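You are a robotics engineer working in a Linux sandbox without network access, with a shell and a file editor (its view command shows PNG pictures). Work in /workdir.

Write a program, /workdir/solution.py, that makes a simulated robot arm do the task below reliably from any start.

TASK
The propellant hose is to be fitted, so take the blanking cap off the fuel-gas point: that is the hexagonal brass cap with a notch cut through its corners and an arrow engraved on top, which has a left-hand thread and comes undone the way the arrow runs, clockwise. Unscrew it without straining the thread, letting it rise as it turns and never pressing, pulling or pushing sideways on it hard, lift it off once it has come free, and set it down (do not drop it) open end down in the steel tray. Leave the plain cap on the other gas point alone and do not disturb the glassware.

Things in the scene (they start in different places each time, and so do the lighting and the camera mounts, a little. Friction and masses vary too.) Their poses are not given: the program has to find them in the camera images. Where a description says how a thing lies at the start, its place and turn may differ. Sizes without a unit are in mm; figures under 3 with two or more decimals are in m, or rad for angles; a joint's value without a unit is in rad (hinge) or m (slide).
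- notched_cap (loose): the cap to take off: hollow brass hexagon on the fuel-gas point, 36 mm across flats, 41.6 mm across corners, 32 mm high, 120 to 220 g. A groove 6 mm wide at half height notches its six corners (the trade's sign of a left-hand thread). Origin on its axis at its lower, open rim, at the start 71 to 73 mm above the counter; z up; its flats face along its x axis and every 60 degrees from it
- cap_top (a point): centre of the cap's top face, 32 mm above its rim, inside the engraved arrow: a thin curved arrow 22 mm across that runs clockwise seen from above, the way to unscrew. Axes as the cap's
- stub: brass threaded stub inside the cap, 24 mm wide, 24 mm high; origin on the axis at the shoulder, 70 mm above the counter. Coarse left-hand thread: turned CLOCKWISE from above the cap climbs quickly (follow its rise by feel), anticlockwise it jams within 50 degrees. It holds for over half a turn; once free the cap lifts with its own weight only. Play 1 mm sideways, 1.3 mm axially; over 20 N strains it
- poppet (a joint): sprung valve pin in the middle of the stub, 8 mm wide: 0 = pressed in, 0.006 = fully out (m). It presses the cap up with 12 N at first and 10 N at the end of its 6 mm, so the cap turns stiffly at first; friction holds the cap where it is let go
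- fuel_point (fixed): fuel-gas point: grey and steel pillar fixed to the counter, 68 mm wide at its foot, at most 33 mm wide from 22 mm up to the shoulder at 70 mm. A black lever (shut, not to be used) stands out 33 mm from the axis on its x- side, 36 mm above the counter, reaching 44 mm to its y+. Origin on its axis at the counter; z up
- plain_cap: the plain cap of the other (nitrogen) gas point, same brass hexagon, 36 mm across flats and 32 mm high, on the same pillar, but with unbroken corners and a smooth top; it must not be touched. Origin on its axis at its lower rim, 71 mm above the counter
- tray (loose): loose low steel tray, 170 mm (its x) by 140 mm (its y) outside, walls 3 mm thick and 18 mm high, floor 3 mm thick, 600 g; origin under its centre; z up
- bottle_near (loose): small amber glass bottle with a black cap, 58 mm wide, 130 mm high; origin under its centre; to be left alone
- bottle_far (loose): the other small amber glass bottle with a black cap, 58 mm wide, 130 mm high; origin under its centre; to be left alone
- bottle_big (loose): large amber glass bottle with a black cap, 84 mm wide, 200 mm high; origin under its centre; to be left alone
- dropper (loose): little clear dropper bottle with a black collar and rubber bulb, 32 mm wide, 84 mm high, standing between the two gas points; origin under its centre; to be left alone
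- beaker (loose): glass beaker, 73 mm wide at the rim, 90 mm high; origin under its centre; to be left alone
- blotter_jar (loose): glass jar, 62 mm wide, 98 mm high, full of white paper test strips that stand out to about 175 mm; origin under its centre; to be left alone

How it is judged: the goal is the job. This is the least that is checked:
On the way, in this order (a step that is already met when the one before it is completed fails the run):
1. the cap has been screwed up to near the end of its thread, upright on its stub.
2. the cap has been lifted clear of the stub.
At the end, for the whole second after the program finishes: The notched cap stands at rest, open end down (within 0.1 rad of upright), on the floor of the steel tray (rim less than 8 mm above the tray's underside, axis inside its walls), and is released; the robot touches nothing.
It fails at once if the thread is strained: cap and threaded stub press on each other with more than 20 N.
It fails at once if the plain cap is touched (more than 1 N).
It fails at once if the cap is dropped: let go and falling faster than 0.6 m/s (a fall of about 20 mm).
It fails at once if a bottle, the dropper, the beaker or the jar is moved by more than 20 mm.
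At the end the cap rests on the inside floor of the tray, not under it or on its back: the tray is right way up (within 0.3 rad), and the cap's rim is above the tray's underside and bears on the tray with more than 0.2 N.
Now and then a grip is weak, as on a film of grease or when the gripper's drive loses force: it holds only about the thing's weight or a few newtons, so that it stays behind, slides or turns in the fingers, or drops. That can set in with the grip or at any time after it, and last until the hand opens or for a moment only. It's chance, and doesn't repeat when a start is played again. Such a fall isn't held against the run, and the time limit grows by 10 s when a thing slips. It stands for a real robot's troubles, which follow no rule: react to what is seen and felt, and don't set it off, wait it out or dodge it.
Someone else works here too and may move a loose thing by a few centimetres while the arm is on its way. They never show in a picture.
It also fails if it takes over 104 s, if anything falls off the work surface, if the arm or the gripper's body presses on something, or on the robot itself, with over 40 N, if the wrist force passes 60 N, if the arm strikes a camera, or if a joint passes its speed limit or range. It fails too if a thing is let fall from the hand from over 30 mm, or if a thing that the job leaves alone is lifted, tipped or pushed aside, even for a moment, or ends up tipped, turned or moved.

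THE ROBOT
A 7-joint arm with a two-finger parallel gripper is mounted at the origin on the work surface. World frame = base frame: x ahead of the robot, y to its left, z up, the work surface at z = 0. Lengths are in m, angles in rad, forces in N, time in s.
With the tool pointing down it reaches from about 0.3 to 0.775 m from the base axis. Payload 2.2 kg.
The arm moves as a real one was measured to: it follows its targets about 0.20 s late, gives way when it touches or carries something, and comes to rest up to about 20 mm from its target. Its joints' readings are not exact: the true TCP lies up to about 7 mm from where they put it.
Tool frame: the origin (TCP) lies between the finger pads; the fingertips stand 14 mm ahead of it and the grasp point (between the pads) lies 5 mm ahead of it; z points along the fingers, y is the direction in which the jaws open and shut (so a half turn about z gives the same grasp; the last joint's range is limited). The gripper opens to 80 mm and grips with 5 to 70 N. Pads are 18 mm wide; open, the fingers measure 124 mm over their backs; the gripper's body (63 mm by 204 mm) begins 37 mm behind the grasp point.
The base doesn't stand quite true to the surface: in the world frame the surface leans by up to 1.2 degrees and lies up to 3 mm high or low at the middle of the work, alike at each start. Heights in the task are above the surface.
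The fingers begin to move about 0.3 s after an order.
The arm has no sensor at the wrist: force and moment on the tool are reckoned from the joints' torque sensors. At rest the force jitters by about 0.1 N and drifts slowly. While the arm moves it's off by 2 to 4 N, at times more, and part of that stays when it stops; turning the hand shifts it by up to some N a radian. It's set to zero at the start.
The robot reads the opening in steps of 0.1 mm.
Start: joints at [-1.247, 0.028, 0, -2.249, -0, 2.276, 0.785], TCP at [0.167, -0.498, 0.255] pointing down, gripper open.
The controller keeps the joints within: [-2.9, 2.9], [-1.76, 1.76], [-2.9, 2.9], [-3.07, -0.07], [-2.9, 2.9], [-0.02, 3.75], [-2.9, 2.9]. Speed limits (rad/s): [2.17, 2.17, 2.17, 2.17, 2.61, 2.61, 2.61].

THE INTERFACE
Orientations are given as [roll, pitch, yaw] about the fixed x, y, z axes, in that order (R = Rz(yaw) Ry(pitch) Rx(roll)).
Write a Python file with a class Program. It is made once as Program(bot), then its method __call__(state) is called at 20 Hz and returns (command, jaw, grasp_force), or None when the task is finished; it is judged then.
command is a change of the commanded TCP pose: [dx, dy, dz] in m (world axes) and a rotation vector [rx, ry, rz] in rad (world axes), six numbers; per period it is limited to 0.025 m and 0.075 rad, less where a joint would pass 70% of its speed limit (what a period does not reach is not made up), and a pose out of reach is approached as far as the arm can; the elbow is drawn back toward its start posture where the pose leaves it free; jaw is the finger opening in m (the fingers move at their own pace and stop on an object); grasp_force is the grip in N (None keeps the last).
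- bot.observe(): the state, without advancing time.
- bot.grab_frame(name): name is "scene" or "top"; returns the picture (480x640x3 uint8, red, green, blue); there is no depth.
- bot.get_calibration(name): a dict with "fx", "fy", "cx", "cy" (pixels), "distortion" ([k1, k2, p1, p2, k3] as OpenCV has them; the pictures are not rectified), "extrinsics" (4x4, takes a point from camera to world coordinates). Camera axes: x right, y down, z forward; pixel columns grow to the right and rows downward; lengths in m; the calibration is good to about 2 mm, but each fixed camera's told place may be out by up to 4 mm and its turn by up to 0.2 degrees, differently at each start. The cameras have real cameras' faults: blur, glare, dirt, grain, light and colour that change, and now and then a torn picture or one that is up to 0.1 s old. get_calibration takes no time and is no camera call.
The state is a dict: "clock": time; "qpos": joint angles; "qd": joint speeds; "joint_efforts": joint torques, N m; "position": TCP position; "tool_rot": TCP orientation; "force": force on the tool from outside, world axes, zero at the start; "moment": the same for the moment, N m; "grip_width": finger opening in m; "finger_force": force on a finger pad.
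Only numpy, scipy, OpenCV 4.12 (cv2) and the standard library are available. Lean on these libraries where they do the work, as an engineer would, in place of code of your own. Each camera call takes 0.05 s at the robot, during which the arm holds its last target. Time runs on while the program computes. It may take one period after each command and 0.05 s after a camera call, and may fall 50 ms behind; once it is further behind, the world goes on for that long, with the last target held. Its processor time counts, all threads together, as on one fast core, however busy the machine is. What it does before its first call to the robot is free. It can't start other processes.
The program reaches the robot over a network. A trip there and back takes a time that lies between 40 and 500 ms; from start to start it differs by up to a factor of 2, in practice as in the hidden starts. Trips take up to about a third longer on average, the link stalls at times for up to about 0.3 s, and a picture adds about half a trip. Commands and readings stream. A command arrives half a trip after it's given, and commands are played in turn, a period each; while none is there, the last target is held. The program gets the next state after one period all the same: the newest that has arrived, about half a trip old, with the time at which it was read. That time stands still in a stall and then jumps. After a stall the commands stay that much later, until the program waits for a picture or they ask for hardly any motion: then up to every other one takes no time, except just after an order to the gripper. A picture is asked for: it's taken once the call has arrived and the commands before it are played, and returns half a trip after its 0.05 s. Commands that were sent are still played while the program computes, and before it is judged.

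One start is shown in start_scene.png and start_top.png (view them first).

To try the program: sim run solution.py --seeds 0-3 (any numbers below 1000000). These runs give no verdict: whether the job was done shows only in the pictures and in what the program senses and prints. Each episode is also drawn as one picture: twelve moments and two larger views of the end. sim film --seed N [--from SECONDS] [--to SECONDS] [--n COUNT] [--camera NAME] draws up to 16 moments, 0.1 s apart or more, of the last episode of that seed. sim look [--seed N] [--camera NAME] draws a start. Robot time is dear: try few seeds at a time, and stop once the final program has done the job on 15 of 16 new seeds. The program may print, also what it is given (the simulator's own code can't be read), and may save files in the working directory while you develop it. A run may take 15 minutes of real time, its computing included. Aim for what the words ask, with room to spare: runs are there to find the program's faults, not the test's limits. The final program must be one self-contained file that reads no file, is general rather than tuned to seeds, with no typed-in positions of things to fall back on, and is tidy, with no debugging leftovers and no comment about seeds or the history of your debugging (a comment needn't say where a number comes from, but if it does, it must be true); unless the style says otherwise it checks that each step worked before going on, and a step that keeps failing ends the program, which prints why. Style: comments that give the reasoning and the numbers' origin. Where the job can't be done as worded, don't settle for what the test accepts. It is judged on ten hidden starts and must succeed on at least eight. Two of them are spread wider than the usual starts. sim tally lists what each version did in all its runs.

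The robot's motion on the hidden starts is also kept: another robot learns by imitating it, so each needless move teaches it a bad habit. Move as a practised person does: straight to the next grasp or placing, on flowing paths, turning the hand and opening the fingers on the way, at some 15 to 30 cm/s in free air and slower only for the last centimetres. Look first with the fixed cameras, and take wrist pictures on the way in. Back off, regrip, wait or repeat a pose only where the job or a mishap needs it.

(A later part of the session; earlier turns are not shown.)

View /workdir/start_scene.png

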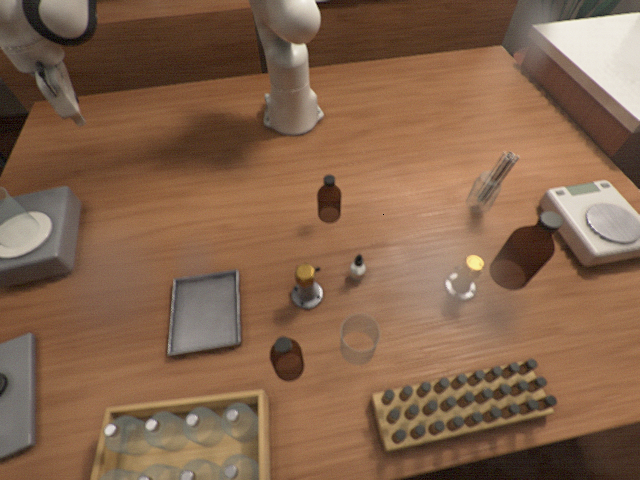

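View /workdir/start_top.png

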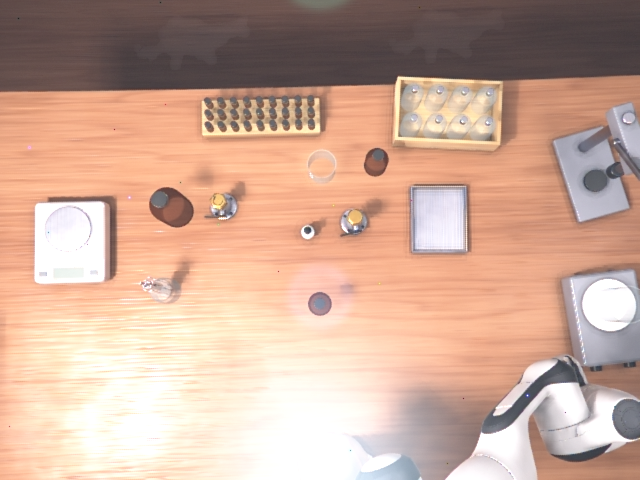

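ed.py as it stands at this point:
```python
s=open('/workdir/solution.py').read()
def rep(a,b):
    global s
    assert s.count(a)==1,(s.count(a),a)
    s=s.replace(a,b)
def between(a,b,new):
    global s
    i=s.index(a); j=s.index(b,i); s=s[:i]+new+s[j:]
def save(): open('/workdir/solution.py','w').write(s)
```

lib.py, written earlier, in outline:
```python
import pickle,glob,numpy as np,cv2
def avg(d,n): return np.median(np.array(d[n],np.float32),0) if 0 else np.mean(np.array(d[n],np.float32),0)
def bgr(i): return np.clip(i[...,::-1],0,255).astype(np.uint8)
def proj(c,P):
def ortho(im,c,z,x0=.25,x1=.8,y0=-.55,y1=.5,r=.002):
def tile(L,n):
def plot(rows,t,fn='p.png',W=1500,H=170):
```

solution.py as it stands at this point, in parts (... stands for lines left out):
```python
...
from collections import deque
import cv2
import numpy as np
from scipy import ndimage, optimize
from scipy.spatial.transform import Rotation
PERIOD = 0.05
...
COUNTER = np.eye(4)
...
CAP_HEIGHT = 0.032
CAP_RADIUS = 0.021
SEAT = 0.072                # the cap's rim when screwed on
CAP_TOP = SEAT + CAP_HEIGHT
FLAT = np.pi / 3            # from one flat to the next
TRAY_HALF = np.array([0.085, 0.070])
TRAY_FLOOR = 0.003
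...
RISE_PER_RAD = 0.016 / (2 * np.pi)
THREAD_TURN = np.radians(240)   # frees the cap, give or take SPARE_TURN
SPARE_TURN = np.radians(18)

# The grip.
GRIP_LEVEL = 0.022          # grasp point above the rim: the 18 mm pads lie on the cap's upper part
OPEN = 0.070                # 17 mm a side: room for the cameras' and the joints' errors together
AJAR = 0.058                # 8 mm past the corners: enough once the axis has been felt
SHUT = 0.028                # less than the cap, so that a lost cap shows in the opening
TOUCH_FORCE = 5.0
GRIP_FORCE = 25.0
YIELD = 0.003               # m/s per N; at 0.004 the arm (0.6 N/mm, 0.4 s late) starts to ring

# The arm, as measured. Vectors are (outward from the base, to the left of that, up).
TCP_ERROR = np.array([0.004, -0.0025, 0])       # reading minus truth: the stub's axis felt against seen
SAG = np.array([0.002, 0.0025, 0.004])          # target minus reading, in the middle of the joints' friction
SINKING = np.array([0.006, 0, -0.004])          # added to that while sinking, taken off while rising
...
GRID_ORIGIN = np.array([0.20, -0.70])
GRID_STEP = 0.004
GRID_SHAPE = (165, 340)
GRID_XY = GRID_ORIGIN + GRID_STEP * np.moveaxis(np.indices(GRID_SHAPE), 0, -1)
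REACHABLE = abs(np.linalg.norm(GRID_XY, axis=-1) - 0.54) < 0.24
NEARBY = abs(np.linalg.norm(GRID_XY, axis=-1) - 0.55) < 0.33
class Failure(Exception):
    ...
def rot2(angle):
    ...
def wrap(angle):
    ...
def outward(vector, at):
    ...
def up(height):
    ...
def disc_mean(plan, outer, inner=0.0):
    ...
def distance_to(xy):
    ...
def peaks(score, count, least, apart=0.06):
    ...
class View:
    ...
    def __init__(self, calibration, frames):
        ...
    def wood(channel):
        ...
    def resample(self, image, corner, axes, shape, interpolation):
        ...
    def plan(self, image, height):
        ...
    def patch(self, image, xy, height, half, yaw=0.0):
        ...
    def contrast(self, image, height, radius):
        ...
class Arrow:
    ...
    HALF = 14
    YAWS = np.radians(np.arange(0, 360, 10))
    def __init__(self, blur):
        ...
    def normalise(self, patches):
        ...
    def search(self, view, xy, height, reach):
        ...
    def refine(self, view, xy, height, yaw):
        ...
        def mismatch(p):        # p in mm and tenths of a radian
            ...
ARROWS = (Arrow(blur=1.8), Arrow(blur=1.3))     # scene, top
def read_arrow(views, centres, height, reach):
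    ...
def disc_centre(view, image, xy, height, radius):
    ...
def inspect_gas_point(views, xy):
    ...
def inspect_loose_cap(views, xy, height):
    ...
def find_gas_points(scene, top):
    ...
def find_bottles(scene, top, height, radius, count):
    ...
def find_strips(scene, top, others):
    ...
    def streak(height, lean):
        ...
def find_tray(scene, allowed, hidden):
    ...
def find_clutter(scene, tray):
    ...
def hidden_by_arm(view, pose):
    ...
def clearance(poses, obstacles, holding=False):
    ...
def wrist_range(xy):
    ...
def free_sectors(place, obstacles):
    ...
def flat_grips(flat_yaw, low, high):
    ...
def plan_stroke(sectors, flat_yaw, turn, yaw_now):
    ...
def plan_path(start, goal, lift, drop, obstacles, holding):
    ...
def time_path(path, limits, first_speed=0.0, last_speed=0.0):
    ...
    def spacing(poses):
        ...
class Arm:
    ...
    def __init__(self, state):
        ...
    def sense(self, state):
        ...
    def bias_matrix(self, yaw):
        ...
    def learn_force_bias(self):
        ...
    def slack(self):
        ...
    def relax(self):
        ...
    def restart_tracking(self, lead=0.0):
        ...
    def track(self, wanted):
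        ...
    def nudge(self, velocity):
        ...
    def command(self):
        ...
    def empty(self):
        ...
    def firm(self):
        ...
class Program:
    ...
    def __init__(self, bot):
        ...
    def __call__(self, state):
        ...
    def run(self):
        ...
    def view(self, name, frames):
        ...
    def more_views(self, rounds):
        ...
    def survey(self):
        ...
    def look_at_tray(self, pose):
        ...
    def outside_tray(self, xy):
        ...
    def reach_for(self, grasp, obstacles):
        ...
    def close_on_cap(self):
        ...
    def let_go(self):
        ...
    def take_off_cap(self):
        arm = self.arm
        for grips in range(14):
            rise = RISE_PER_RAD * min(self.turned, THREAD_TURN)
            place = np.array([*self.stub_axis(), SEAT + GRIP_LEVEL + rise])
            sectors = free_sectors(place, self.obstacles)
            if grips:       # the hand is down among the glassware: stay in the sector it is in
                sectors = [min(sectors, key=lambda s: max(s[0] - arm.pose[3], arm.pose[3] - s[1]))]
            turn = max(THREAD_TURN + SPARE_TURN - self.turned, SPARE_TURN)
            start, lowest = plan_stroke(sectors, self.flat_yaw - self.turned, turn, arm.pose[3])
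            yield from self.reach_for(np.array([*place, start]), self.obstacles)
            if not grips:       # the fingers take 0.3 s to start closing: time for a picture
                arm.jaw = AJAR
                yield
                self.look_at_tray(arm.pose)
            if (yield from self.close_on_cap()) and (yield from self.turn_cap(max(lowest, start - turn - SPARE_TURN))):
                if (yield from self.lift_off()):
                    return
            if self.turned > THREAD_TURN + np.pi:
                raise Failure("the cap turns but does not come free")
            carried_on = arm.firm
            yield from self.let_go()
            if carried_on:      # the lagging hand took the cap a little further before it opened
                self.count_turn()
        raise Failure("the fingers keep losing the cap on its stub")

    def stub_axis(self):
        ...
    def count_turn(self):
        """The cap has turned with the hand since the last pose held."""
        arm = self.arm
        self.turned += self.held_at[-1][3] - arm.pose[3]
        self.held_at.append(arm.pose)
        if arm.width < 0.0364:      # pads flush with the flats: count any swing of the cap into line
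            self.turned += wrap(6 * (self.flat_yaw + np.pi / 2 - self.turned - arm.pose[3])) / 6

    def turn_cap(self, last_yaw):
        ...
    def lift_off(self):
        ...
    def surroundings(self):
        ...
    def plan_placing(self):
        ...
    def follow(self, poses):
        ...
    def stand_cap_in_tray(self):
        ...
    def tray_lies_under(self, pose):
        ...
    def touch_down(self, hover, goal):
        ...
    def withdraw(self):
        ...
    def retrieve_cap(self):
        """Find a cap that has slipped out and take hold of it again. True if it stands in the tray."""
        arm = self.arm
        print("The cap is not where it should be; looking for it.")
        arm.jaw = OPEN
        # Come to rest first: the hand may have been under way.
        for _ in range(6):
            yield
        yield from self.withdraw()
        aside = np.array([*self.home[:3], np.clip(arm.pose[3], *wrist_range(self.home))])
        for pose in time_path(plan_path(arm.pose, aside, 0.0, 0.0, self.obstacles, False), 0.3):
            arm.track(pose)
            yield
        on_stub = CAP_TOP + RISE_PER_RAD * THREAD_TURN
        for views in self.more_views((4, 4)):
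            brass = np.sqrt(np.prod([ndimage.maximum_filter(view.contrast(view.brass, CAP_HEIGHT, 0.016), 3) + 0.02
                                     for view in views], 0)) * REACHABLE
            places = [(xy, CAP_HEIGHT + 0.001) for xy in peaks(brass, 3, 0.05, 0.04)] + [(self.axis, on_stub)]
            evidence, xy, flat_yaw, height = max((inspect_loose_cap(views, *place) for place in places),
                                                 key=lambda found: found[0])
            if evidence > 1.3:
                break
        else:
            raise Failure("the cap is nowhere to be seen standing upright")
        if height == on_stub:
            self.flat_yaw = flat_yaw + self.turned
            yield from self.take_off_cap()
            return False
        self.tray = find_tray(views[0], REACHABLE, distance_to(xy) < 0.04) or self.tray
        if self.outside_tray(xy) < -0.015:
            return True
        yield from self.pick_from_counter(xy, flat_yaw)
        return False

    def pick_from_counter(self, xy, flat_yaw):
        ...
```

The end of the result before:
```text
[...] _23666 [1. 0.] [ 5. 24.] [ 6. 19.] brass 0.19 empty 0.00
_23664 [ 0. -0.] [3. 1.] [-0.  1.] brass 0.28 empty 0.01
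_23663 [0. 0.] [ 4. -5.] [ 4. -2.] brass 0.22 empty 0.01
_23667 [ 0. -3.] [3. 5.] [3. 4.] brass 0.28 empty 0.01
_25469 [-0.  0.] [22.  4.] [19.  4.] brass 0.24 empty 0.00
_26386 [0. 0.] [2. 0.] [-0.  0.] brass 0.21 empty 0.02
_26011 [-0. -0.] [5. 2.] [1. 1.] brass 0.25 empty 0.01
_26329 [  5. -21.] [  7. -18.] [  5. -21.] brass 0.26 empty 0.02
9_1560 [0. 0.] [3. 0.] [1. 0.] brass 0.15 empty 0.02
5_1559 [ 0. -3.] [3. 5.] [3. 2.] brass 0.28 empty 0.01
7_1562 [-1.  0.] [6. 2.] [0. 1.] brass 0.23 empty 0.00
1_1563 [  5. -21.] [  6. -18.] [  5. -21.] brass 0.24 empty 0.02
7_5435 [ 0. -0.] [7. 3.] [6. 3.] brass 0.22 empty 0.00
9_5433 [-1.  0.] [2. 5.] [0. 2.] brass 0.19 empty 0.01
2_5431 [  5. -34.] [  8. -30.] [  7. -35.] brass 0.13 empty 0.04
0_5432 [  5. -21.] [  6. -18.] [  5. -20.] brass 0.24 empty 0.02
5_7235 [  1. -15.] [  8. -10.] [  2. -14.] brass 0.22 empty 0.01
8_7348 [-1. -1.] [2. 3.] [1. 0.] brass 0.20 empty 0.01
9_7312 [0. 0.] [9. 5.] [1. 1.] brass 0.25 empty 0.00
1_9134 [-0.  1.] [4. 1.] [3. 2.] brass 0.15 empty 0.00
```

```bash
cd /workdir; python3 - <<'E'
from ed import *
rep("carried_on = arm.firm\n","carried_on = arm.firm or 0.035 < arm.width < FLUSH\n")
rep("if arm.width < 0.0364:      # pads","if arm.width < FLUSH:       # pads")
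rep("TOUCH_FORCE = 5.0","FLUSH = 0.0364              # below this the pads lie flush with the flats\nTOUCH_FORCE = 5.0")
rep("# pads flush with the flats: count any swing of the cap into line","# count any swing of the cap into line with the pads")
save()
E
cat > inj.py <<'E'

_I=Program
class Program(_I):
    n=0;done=None
    def __call__(s,st):
        c=_I.__call__(s,st)
        if c is None: return c
        if s.done is None and s.last==PHASE:
            s.n+=1
            if s.n>AFTER: s.done=0; s.ev.append('INJECT')
        if s.done is not None and s.done<12:
            s.done+=1; return c[0],.046,c[2]
        return c
E
inj(){ (cat solution.py dev_tail.py; echo "PHASE='$1';AFTER=$2"; cat inj.py) > dev_inj.py; sim run dev_inj.py --seeds $3 | sed 's/(forces smoothed over 0.04 s; joint_speed as a share of its limit)//'; }; inj lift_off 2 40; inj follow 22 44,36; inj follow 2 39
```

```text
seed 40: ran (37.95 s, 0.73 s of it while the program computed)
  peaks : {'wrist_N': 5.54, 'joint_speed': 0.38}
  printed:
    The cap is not where it should be; looking for it.
    Done: the cap stands in the tray.
    reach_for@0.0 take_off_cap@7.4 tray(True,1) close_on_cap@7.5(z95.8) turn_cap@9.4(-0,w35.9) lift_off@16.1(270,w35.9) INJECT follow@16.9 retrieve_cap@17.5 withdraw@17.8 retrieve_cap@18.2 reach_for@20.6 take_off_cap@26.6 tray(True,0) close_on_cap@26.7(z105.3) turn_cap@28.6(270,w35.9) lift_off@29.6(292,w35.9) follow@30.5 tray(True,4) touch_down@32.4 let_go@34.5(292,w35.9)(z26.7) withdraw@35.1 tray(True,3) end@36.2
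    axis [ 0.581 -0.105] off [ 2.1 -1.3] bias [-0.1  1.1 -0.1]
    /workdir/data/r_1799218872_15719.pkl
seed 40 drawn, picture: /workdir/pics/film_52_40.png
1 run
seed 44: ran (28.66 s, 0.75 s of it while the program computed)
  peaks : {'wrist_N': 8.49, 'joint_speed': 0.37}
  printed:
    The cap is not where it should be; looking for it.
    Stopped: the cap is nowhere to be seen standing upright
    reach_for@0.0 take_off_cap@7.2 tray(True,1) close_on_cap@7.2(z95.6) turn_cap@9.2(-1,w35.8) lift_off@15.9(271,w35.8) follow@16.9 INJECT tray(True,4) touch_down@18.5 retrieve_cap@19.6 withdraw@19.9 retrieve_cap@20.9 end@23.3
    axis [0.538 0.014] off [-4.5 -2.1] bias [0.8 2.2 0.4]
    /workdir/data/r_1799218942_17097.pkl
seed 36: ran (28.08 s, 0.72 s of it while the program computed)
  peaks : {'wrist_N': 5.75, 'joint_speed': 0.36}
  printed:
    The cap is not where it should be; looking for it.
    Stopped: the cap is nowhere to be seen standing upright
    reach_for@0.0 take_off_cap@7.5 tray(True,0) close_on_cap@7.5(z95.7) turn_cap@9.4(-1,w35.9) lift_off@15.9(266,w35.9) follow@16.7 INJECT retrieve_cap@19.2 withdraw@19.5 retrieve_cap@20.2 end@22.9
    axis [0.472 0.234] off [0.3 0.7] bias [ 0.6 -1.6 -0.5]
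    /workdir/data/r_1799218936_17096.pkl
seed 36 drawn, picture: /workdir/pics/film_54_36.png
seed 44 drawn, picture: /workdir/pics/film_54_44.png
2 run
seed 39: ran (26.99 s, 0.57 s of it while the program computed)
  peaks : {'wrist_N': 6.72, 'joint_speed': 0.41}
  printed:
    The cap is not where it should be; looking for it.
    Stopped: the cap is nowhere to be seen standing upright
    reach_for@0.0 take_off_cap@7.0 tray(True,0) close_on_cap@7.0(z96.4) turn_cap@9.0(-0,w35.9) lift_off@15.5(264,w35.9) follow@16.9 INJECT retrieve_cap@18.4 withdraw@18.7 retrieve_cap@19.5 end@21.9
    axis [ 0.432 -0.034] off [-2.5  1.4] bias [ 0.4  0.2 -0.1]
    /workdir/data/r_1799219035_20370.pkl
seed 39 drawn, picture: /workdir/pics/film_55_39.png
1 run
```

```bash
cd /workdir; python3 -c "
from lib import *
L=[]
for k in('17097','17096','20370'):
    d=pickle.load(open(glob.glob('data/r_*%s.pkl'%k)[0],'rb'))
    for n in('scene','top'):
        im=np.mean([p[3] for p in d['pics'] if p[0]==n][-4:],0).astype(np.float32); L.append(bgr(ortho(im,d['cal'][n],.03,.3,.75,-.55,.3,.001)))
cv2.imwrite('m.png',tile(L,2))"
```

View /workdir/m.png

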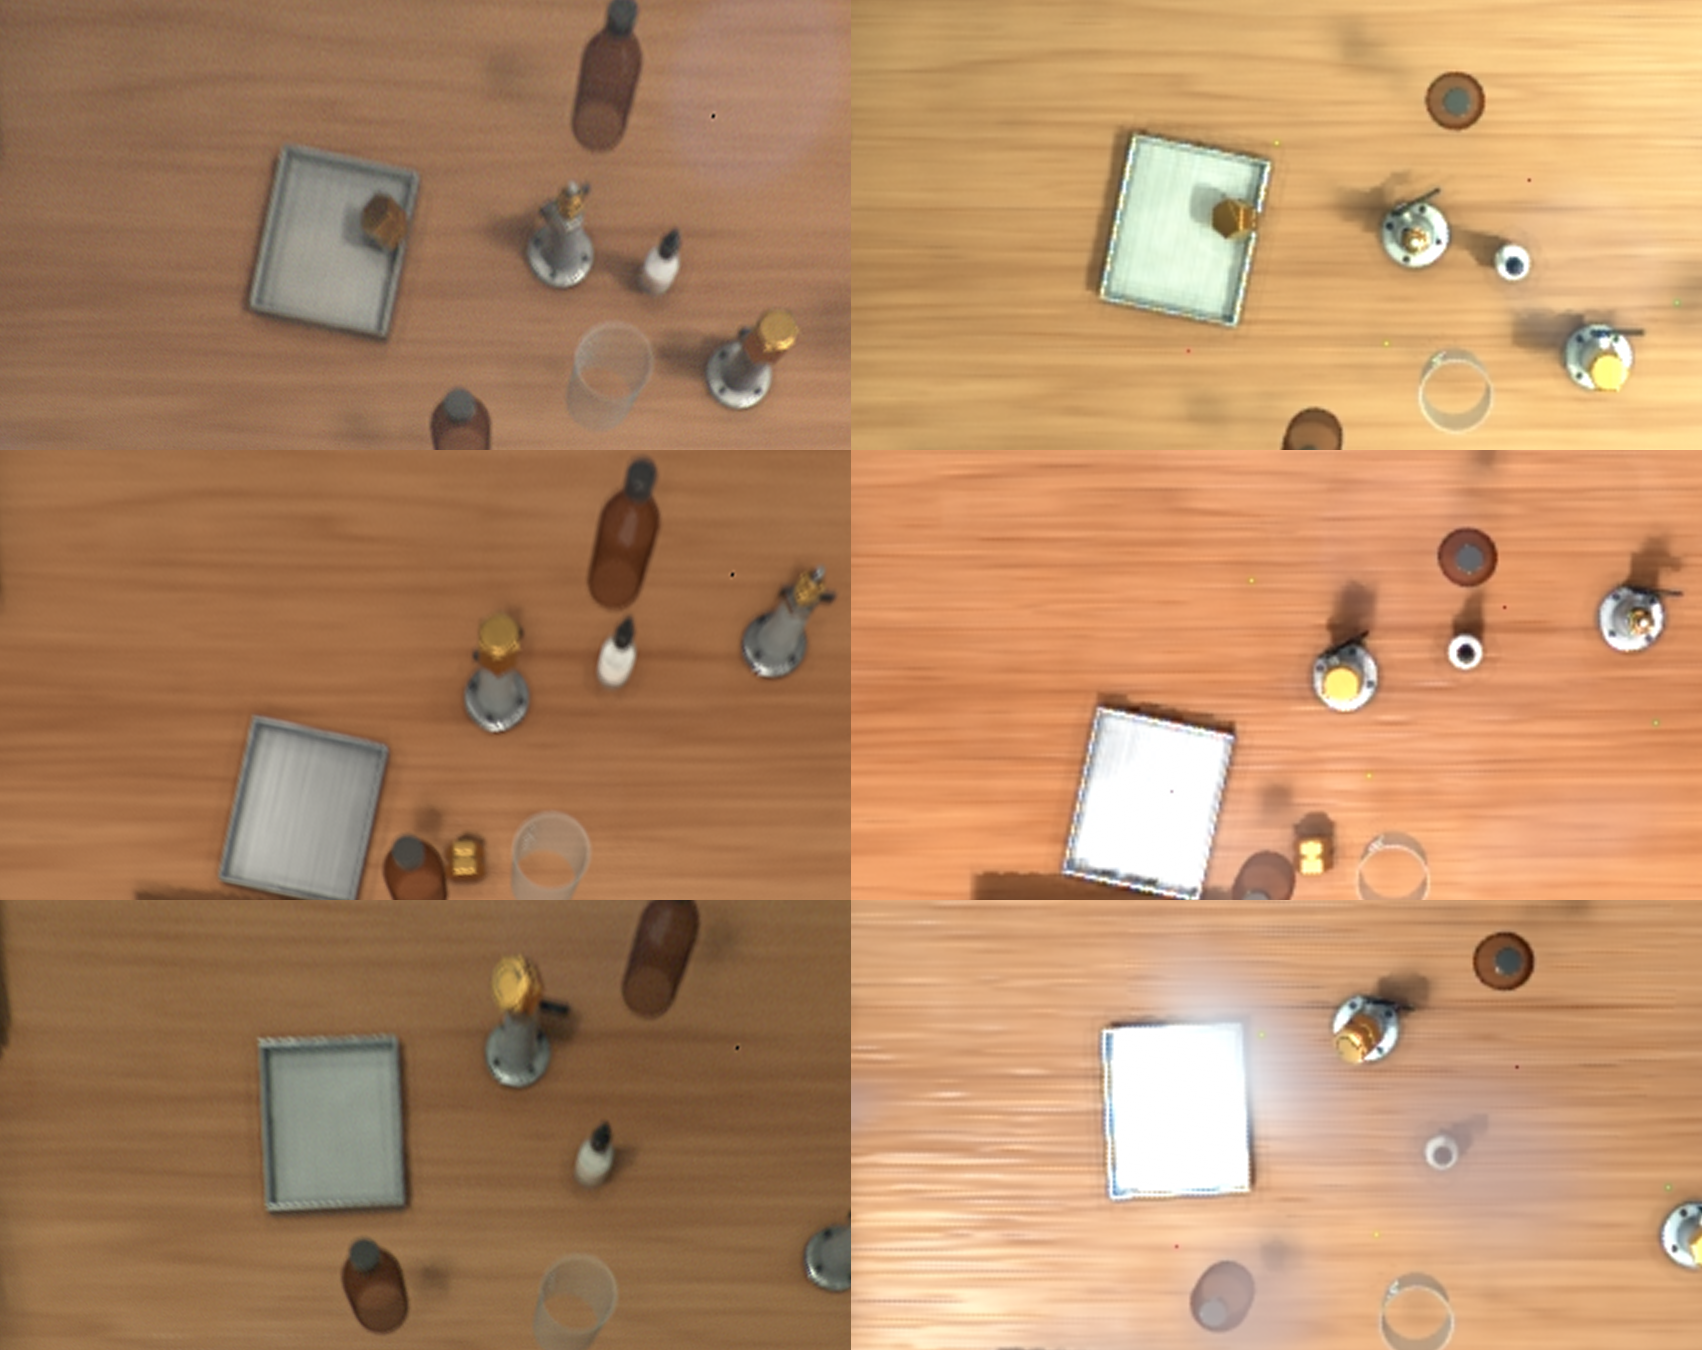

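```bash
cd /workdir; python3 - <<'E'
from ed import *
rep('''        aside = np.array([*self.home[:3], np.clip(arm.pose[3], *wrist_range(self.home))])
''','''        # Swing 0.7 rad towards the start, so that the arm hides the cap from neither camera.
        bearing = max(np.arctan2(arm.pose[1], arm.pose[0]) - 0.7, np.arctan2(self.home[1], self.home[0]))
        xy = np.linalg.norm(self.home[:2]) * rot2(bearing)[:, 0]
        aside = np.array([*xy, self.home[2], np.clip(arm.pose[3], *wrist_range(xy))])
''')
save()
E
cat > inj2.py <<'E'

_I=Program
class Program(_I):
    fake=True
    def plan_placing(s):
        g=_I.plan_placing(s)
        if s.fake: g[:2]=s.tray[0]+[-.13,.03]
        return g
    def tray_lies_under(s,p):
        if s.fake: s.fake=False; return True
        return _I.tray_lies_under(s,p)
E
cat solution.py dev_tail.py inj2.py > dev_inj.py; sim run dev_inj.py --seeds 36,38 | sed 's/(forces smoothed over 0.04 s; joint_speed as a share of its limit)//'
cat > t14.py <<'E'
from lib import *
import solution as S
op=S.peaks; SC=[]
def pk(score,count,least,apart=.06):
    sc=score.copy();o=[]
    for _ in range(count+1):
        o.append(round(float(sc.max()),2)); sc=sc*(S.distance_to(S.GRID_XY[np.unravel_index(sc.argmax(),sc.shape)])>apart)
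    SC.append(o); return op(score,count,least,apart)
S.peaks=pk; seen=set(); L=[]
import sys
for f in sorted(glob.glob('data/r_*'))[int(sys.argv[1]):]:
    d=pickle.load(open(f,'rb')); key=round(d['cal']['top']['extrinsics'][0,3],6)
    if key in seen: continue
    seen.add(key); SC.clear(); fr={n:[p[3] for p in d['pics'] if p[0]==n][:4] for n in('scene','top')}
    V=[S.View(d['cal'][n],fr[n]) for n in fr]; pts=S.find_gas_points(*V); ev=sorted(S.inspect_gas_point(V,p)[0] for p in pts)
    big,small=S.find_bottles(*V,.2,.042,1),S.find_bottles(*V,.13,.029,2); st=S.find_strips(*V,pts+big+small)
    t=S.find_tray(V[0],S.REACHABLE,np.zeros(S.GRID_SHAPE,bool)); t2=S.find_tray(V[0],S.REACHABLE&(S.distance_to(t[0])>.1),np.zeros(S.GRID_SHAPE,bool))
    print(f[-10:-4],np.round(ev,2),SC,'other tray',t2)
    im=bgr(ortho(np.mean(fr['top'],0).astype(np.float32),d['cal']['top'],.15,.25,.8,-.25,.5,.002)).copy(); px=lambda p:(int((p[1]+.25)*500),int((p[0]-.25)*500))
    for k,R,col in zip((big,small,st),(42,29,26),((255,0,0),(0,255,0),(0,0,255))):
        for p in k: cv2.circle(im,px(p),R//2,col,1)
    L.append(im)
cv2.imwrite('m.png',tile(L,5))
E
python3 t14.py 0
```

View /workdir/m.png

```text
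seed 36: ran (42.98 s, 0.81 s of it while the program computed)
  peaks : {'wrist_N': 10.84, 'joint_speed': 0.46}
  printed:
    The grip is slipping; taking a new one.
    The cap is not where it should be; looking for it.
    Done: the cap stands in the tray.
    reach_for@0.0 take_off_cap@7.4 tray(True,0) close_on_cap@7.5(z95.8) turn_cap@9.4(-1,w35.9) let_go@11.8(80,w35.9)(z94.1) reach_for@12.4 close_on_cap@12.9(z94.6) turn_cap@14.6(98,w35.9) lift_off@18.9(269,w35.9) follow@19.8 touch_down@22.2 let_go@24.1(269,w35.9)(z23.4) withdraw@24.9 tray(True,0) retrieve_cap@26.0 withdraw@26.8 retrieve_cap@27.2 reach_for@29.2 close_on_cap@34.4(z25.1) follow@36.1 tray(True,3) touch_down@37.8 let_go@39.6(269,w36.6)(z27.0) withdraw@40.2 tray(True,0) end@41.3
    axis [0.472 0.234] off [-0.8  0.9] bias [ 0.7 -1.6 -0.3]
    /workdir/data/r_1799219241_21973.pkl
seed 38: ran (38.65 s, 0.76 s of it while the program computed)
  peaks : {'wrist_N': 6.86, 'joint_speed': 0.51}; upsets: ['tray was moved 34 mm at 4.2 s']
  printed:
    The cap is not where it should be; looking for it.
    Done: the cap stands in the tray.
    reach_for@0.0 take_off_cap@6.7 tray(True,35) close_on_cap@6.7(z95.3) turn_cap@8.5(-0,w35.9) lift_off@15.1(266,w35.9) follow@16.2 touch_down@18.0 let_go@19.9(266,w35.9)(z23.8) withdraw@20.7 tray(True,1) retrieve_cap@21.8 withdraw@22.7 retrieve_cap@23.1 reach_for@25.0 close_on_cap@30.2(z24.5) follow@31.9 tray(True,5) touch_down@33.4 let_go@35.3(266,w36.0)(z26.4) withdraw@35.9 tray(True,3) end@37.0
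    axis [ 0.599 -0.139] off [-1.2 -0.6] bias [-0.  -0.9  0.5]
    /workdir/data/r_1799219211_21972.pkl
seed 36 drawn, picture: /workdir/pics/film_57_36.png
seed 38 drawn, picture: /workdir/pics/film_57_38.png
2 run
_12295 [0.5  2.48] [[0.87, 0.81, 0.12], [0.55, 0.36], [0.77, 0.76, 0.5], [0.5, 0.35]] other tray None
_12294 [0.11 2.4 ] [[0.84, 0.79, 0.12], [0.6, 0.29], [0.7, 0.66, 0.31], [0.66, 0.28]] other tray None
_14109 [0.11 3.37] [[0.93, 0.84, 0.13], [0.53, 0.35], [0.68, 0.64, 0.34], [0.59, 0.32]] other tray None
_14112 [0.14 1.96] [[0.93, 0.6, 0.14], [0.49, 0.29], [0.78, 0.72, 0.44], [0.42, 0.14]] other tray None
_14108 [0.14 2.27] [[1.01, 0.92, 0.12], [0.74, 0.33], [0.76, 0.67, 0.33], [0.44, 0.15]] other tray None
_14106 [0.1  1.92] [[0.99, 0.51, 0.1], [0.71, 0.29], [0.72, 0.65, 0.38], [0.5, 0.24]] other tray None
_23666 [0.49 2.54] [[0.88, 0.73, 0.13], [0.46, 0.33], [0.67, 0.62, 0.34], [0.62, 0.23]] other tray None
_23664 [0.14 2.68] [[0.99, 0.91, 0.17], [0.54, 0.31], [0.76, 0.71, 0.36], [0.6, 0.26]] other tray None
_23667 [0.1  2.48] [[0.89, 0.79, 0.09], [0.71, 0.42], [0.7, 0.7, 0.31], [0.57, 0.2]] other tray None
_25469 [0.16 2.06] [[0.88, 0.7, 0.12], [0.6, 0.36], [0.8, 0.79, 0.34], [0.19, 0.18]] other tray None
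_26386 [0.07 2.13] [[0.97, 0.77, 0.14], [0.54, 0.36], [0.67, 0.66, 0.34], [0.6, 0.21]] other tray None
_26011 [0.12 2.49] [[0.93, 0.78, 0.16], [0.51, 0.32], [0.67, 0.62, 0.34], [0.38, 0.33]] other tray None
_26329 [0.08 1.97] [[1.0, 0.93, 0.13], [0.45, 0.35], [0.67, 0.6, 0.32], [0.44, 0.17]] other tray None
7_1562 [0.29 1.37] [[0.5, 0.41, 0.1], [0.73, 0.32], [0.69, 0.65, 0.32], [0.44, 0.19]] other tray None
7_5435 [0.17 2.46] [[0.94, 0.86, 0.16], [0.61, 0.35], [0.63, 0.62, 0.37], [0.6, 0.27]] other tray None
9_5433 [0.14 2.34] [[0.99, 0.91, 0.11], [0.43, 0.4], [0.73, 0.71, 0.3], [0.58, 0.24]] other tray None
2_5431 [0.27 2.78] [[0.8, 0.78, 0.17], [0.52, 0.27], [0.61, 0.5, 0.34], [0.61, 0.32]] other tray None
5_7235 [0.05 2.22] [[0.96, 0.89, 0.17], [0.58, 0.37], [0.71, 0.66, 0.31], [0.56, 0.25]] other tray None
8_7348 [0.18 2.01] [[1.02, 0.8, 0.12], [0.69, 0.29], [0.71, 0.69, 0.31], [0.52, 0.17]] other tray None
9_7312 [0.15 2.53] [[0.96, 0.82, 0.15], [0.48, 0.3], [0.7, 0.63, 0.36], [0.62, 0.29]] other tray None
1_9134 [0.08 2.74] [[0.85, 0.81, 0.09], [0.26, 0.26], [0.67, 0.63, 0.28], [0.24, 0.21]] other tray None
```

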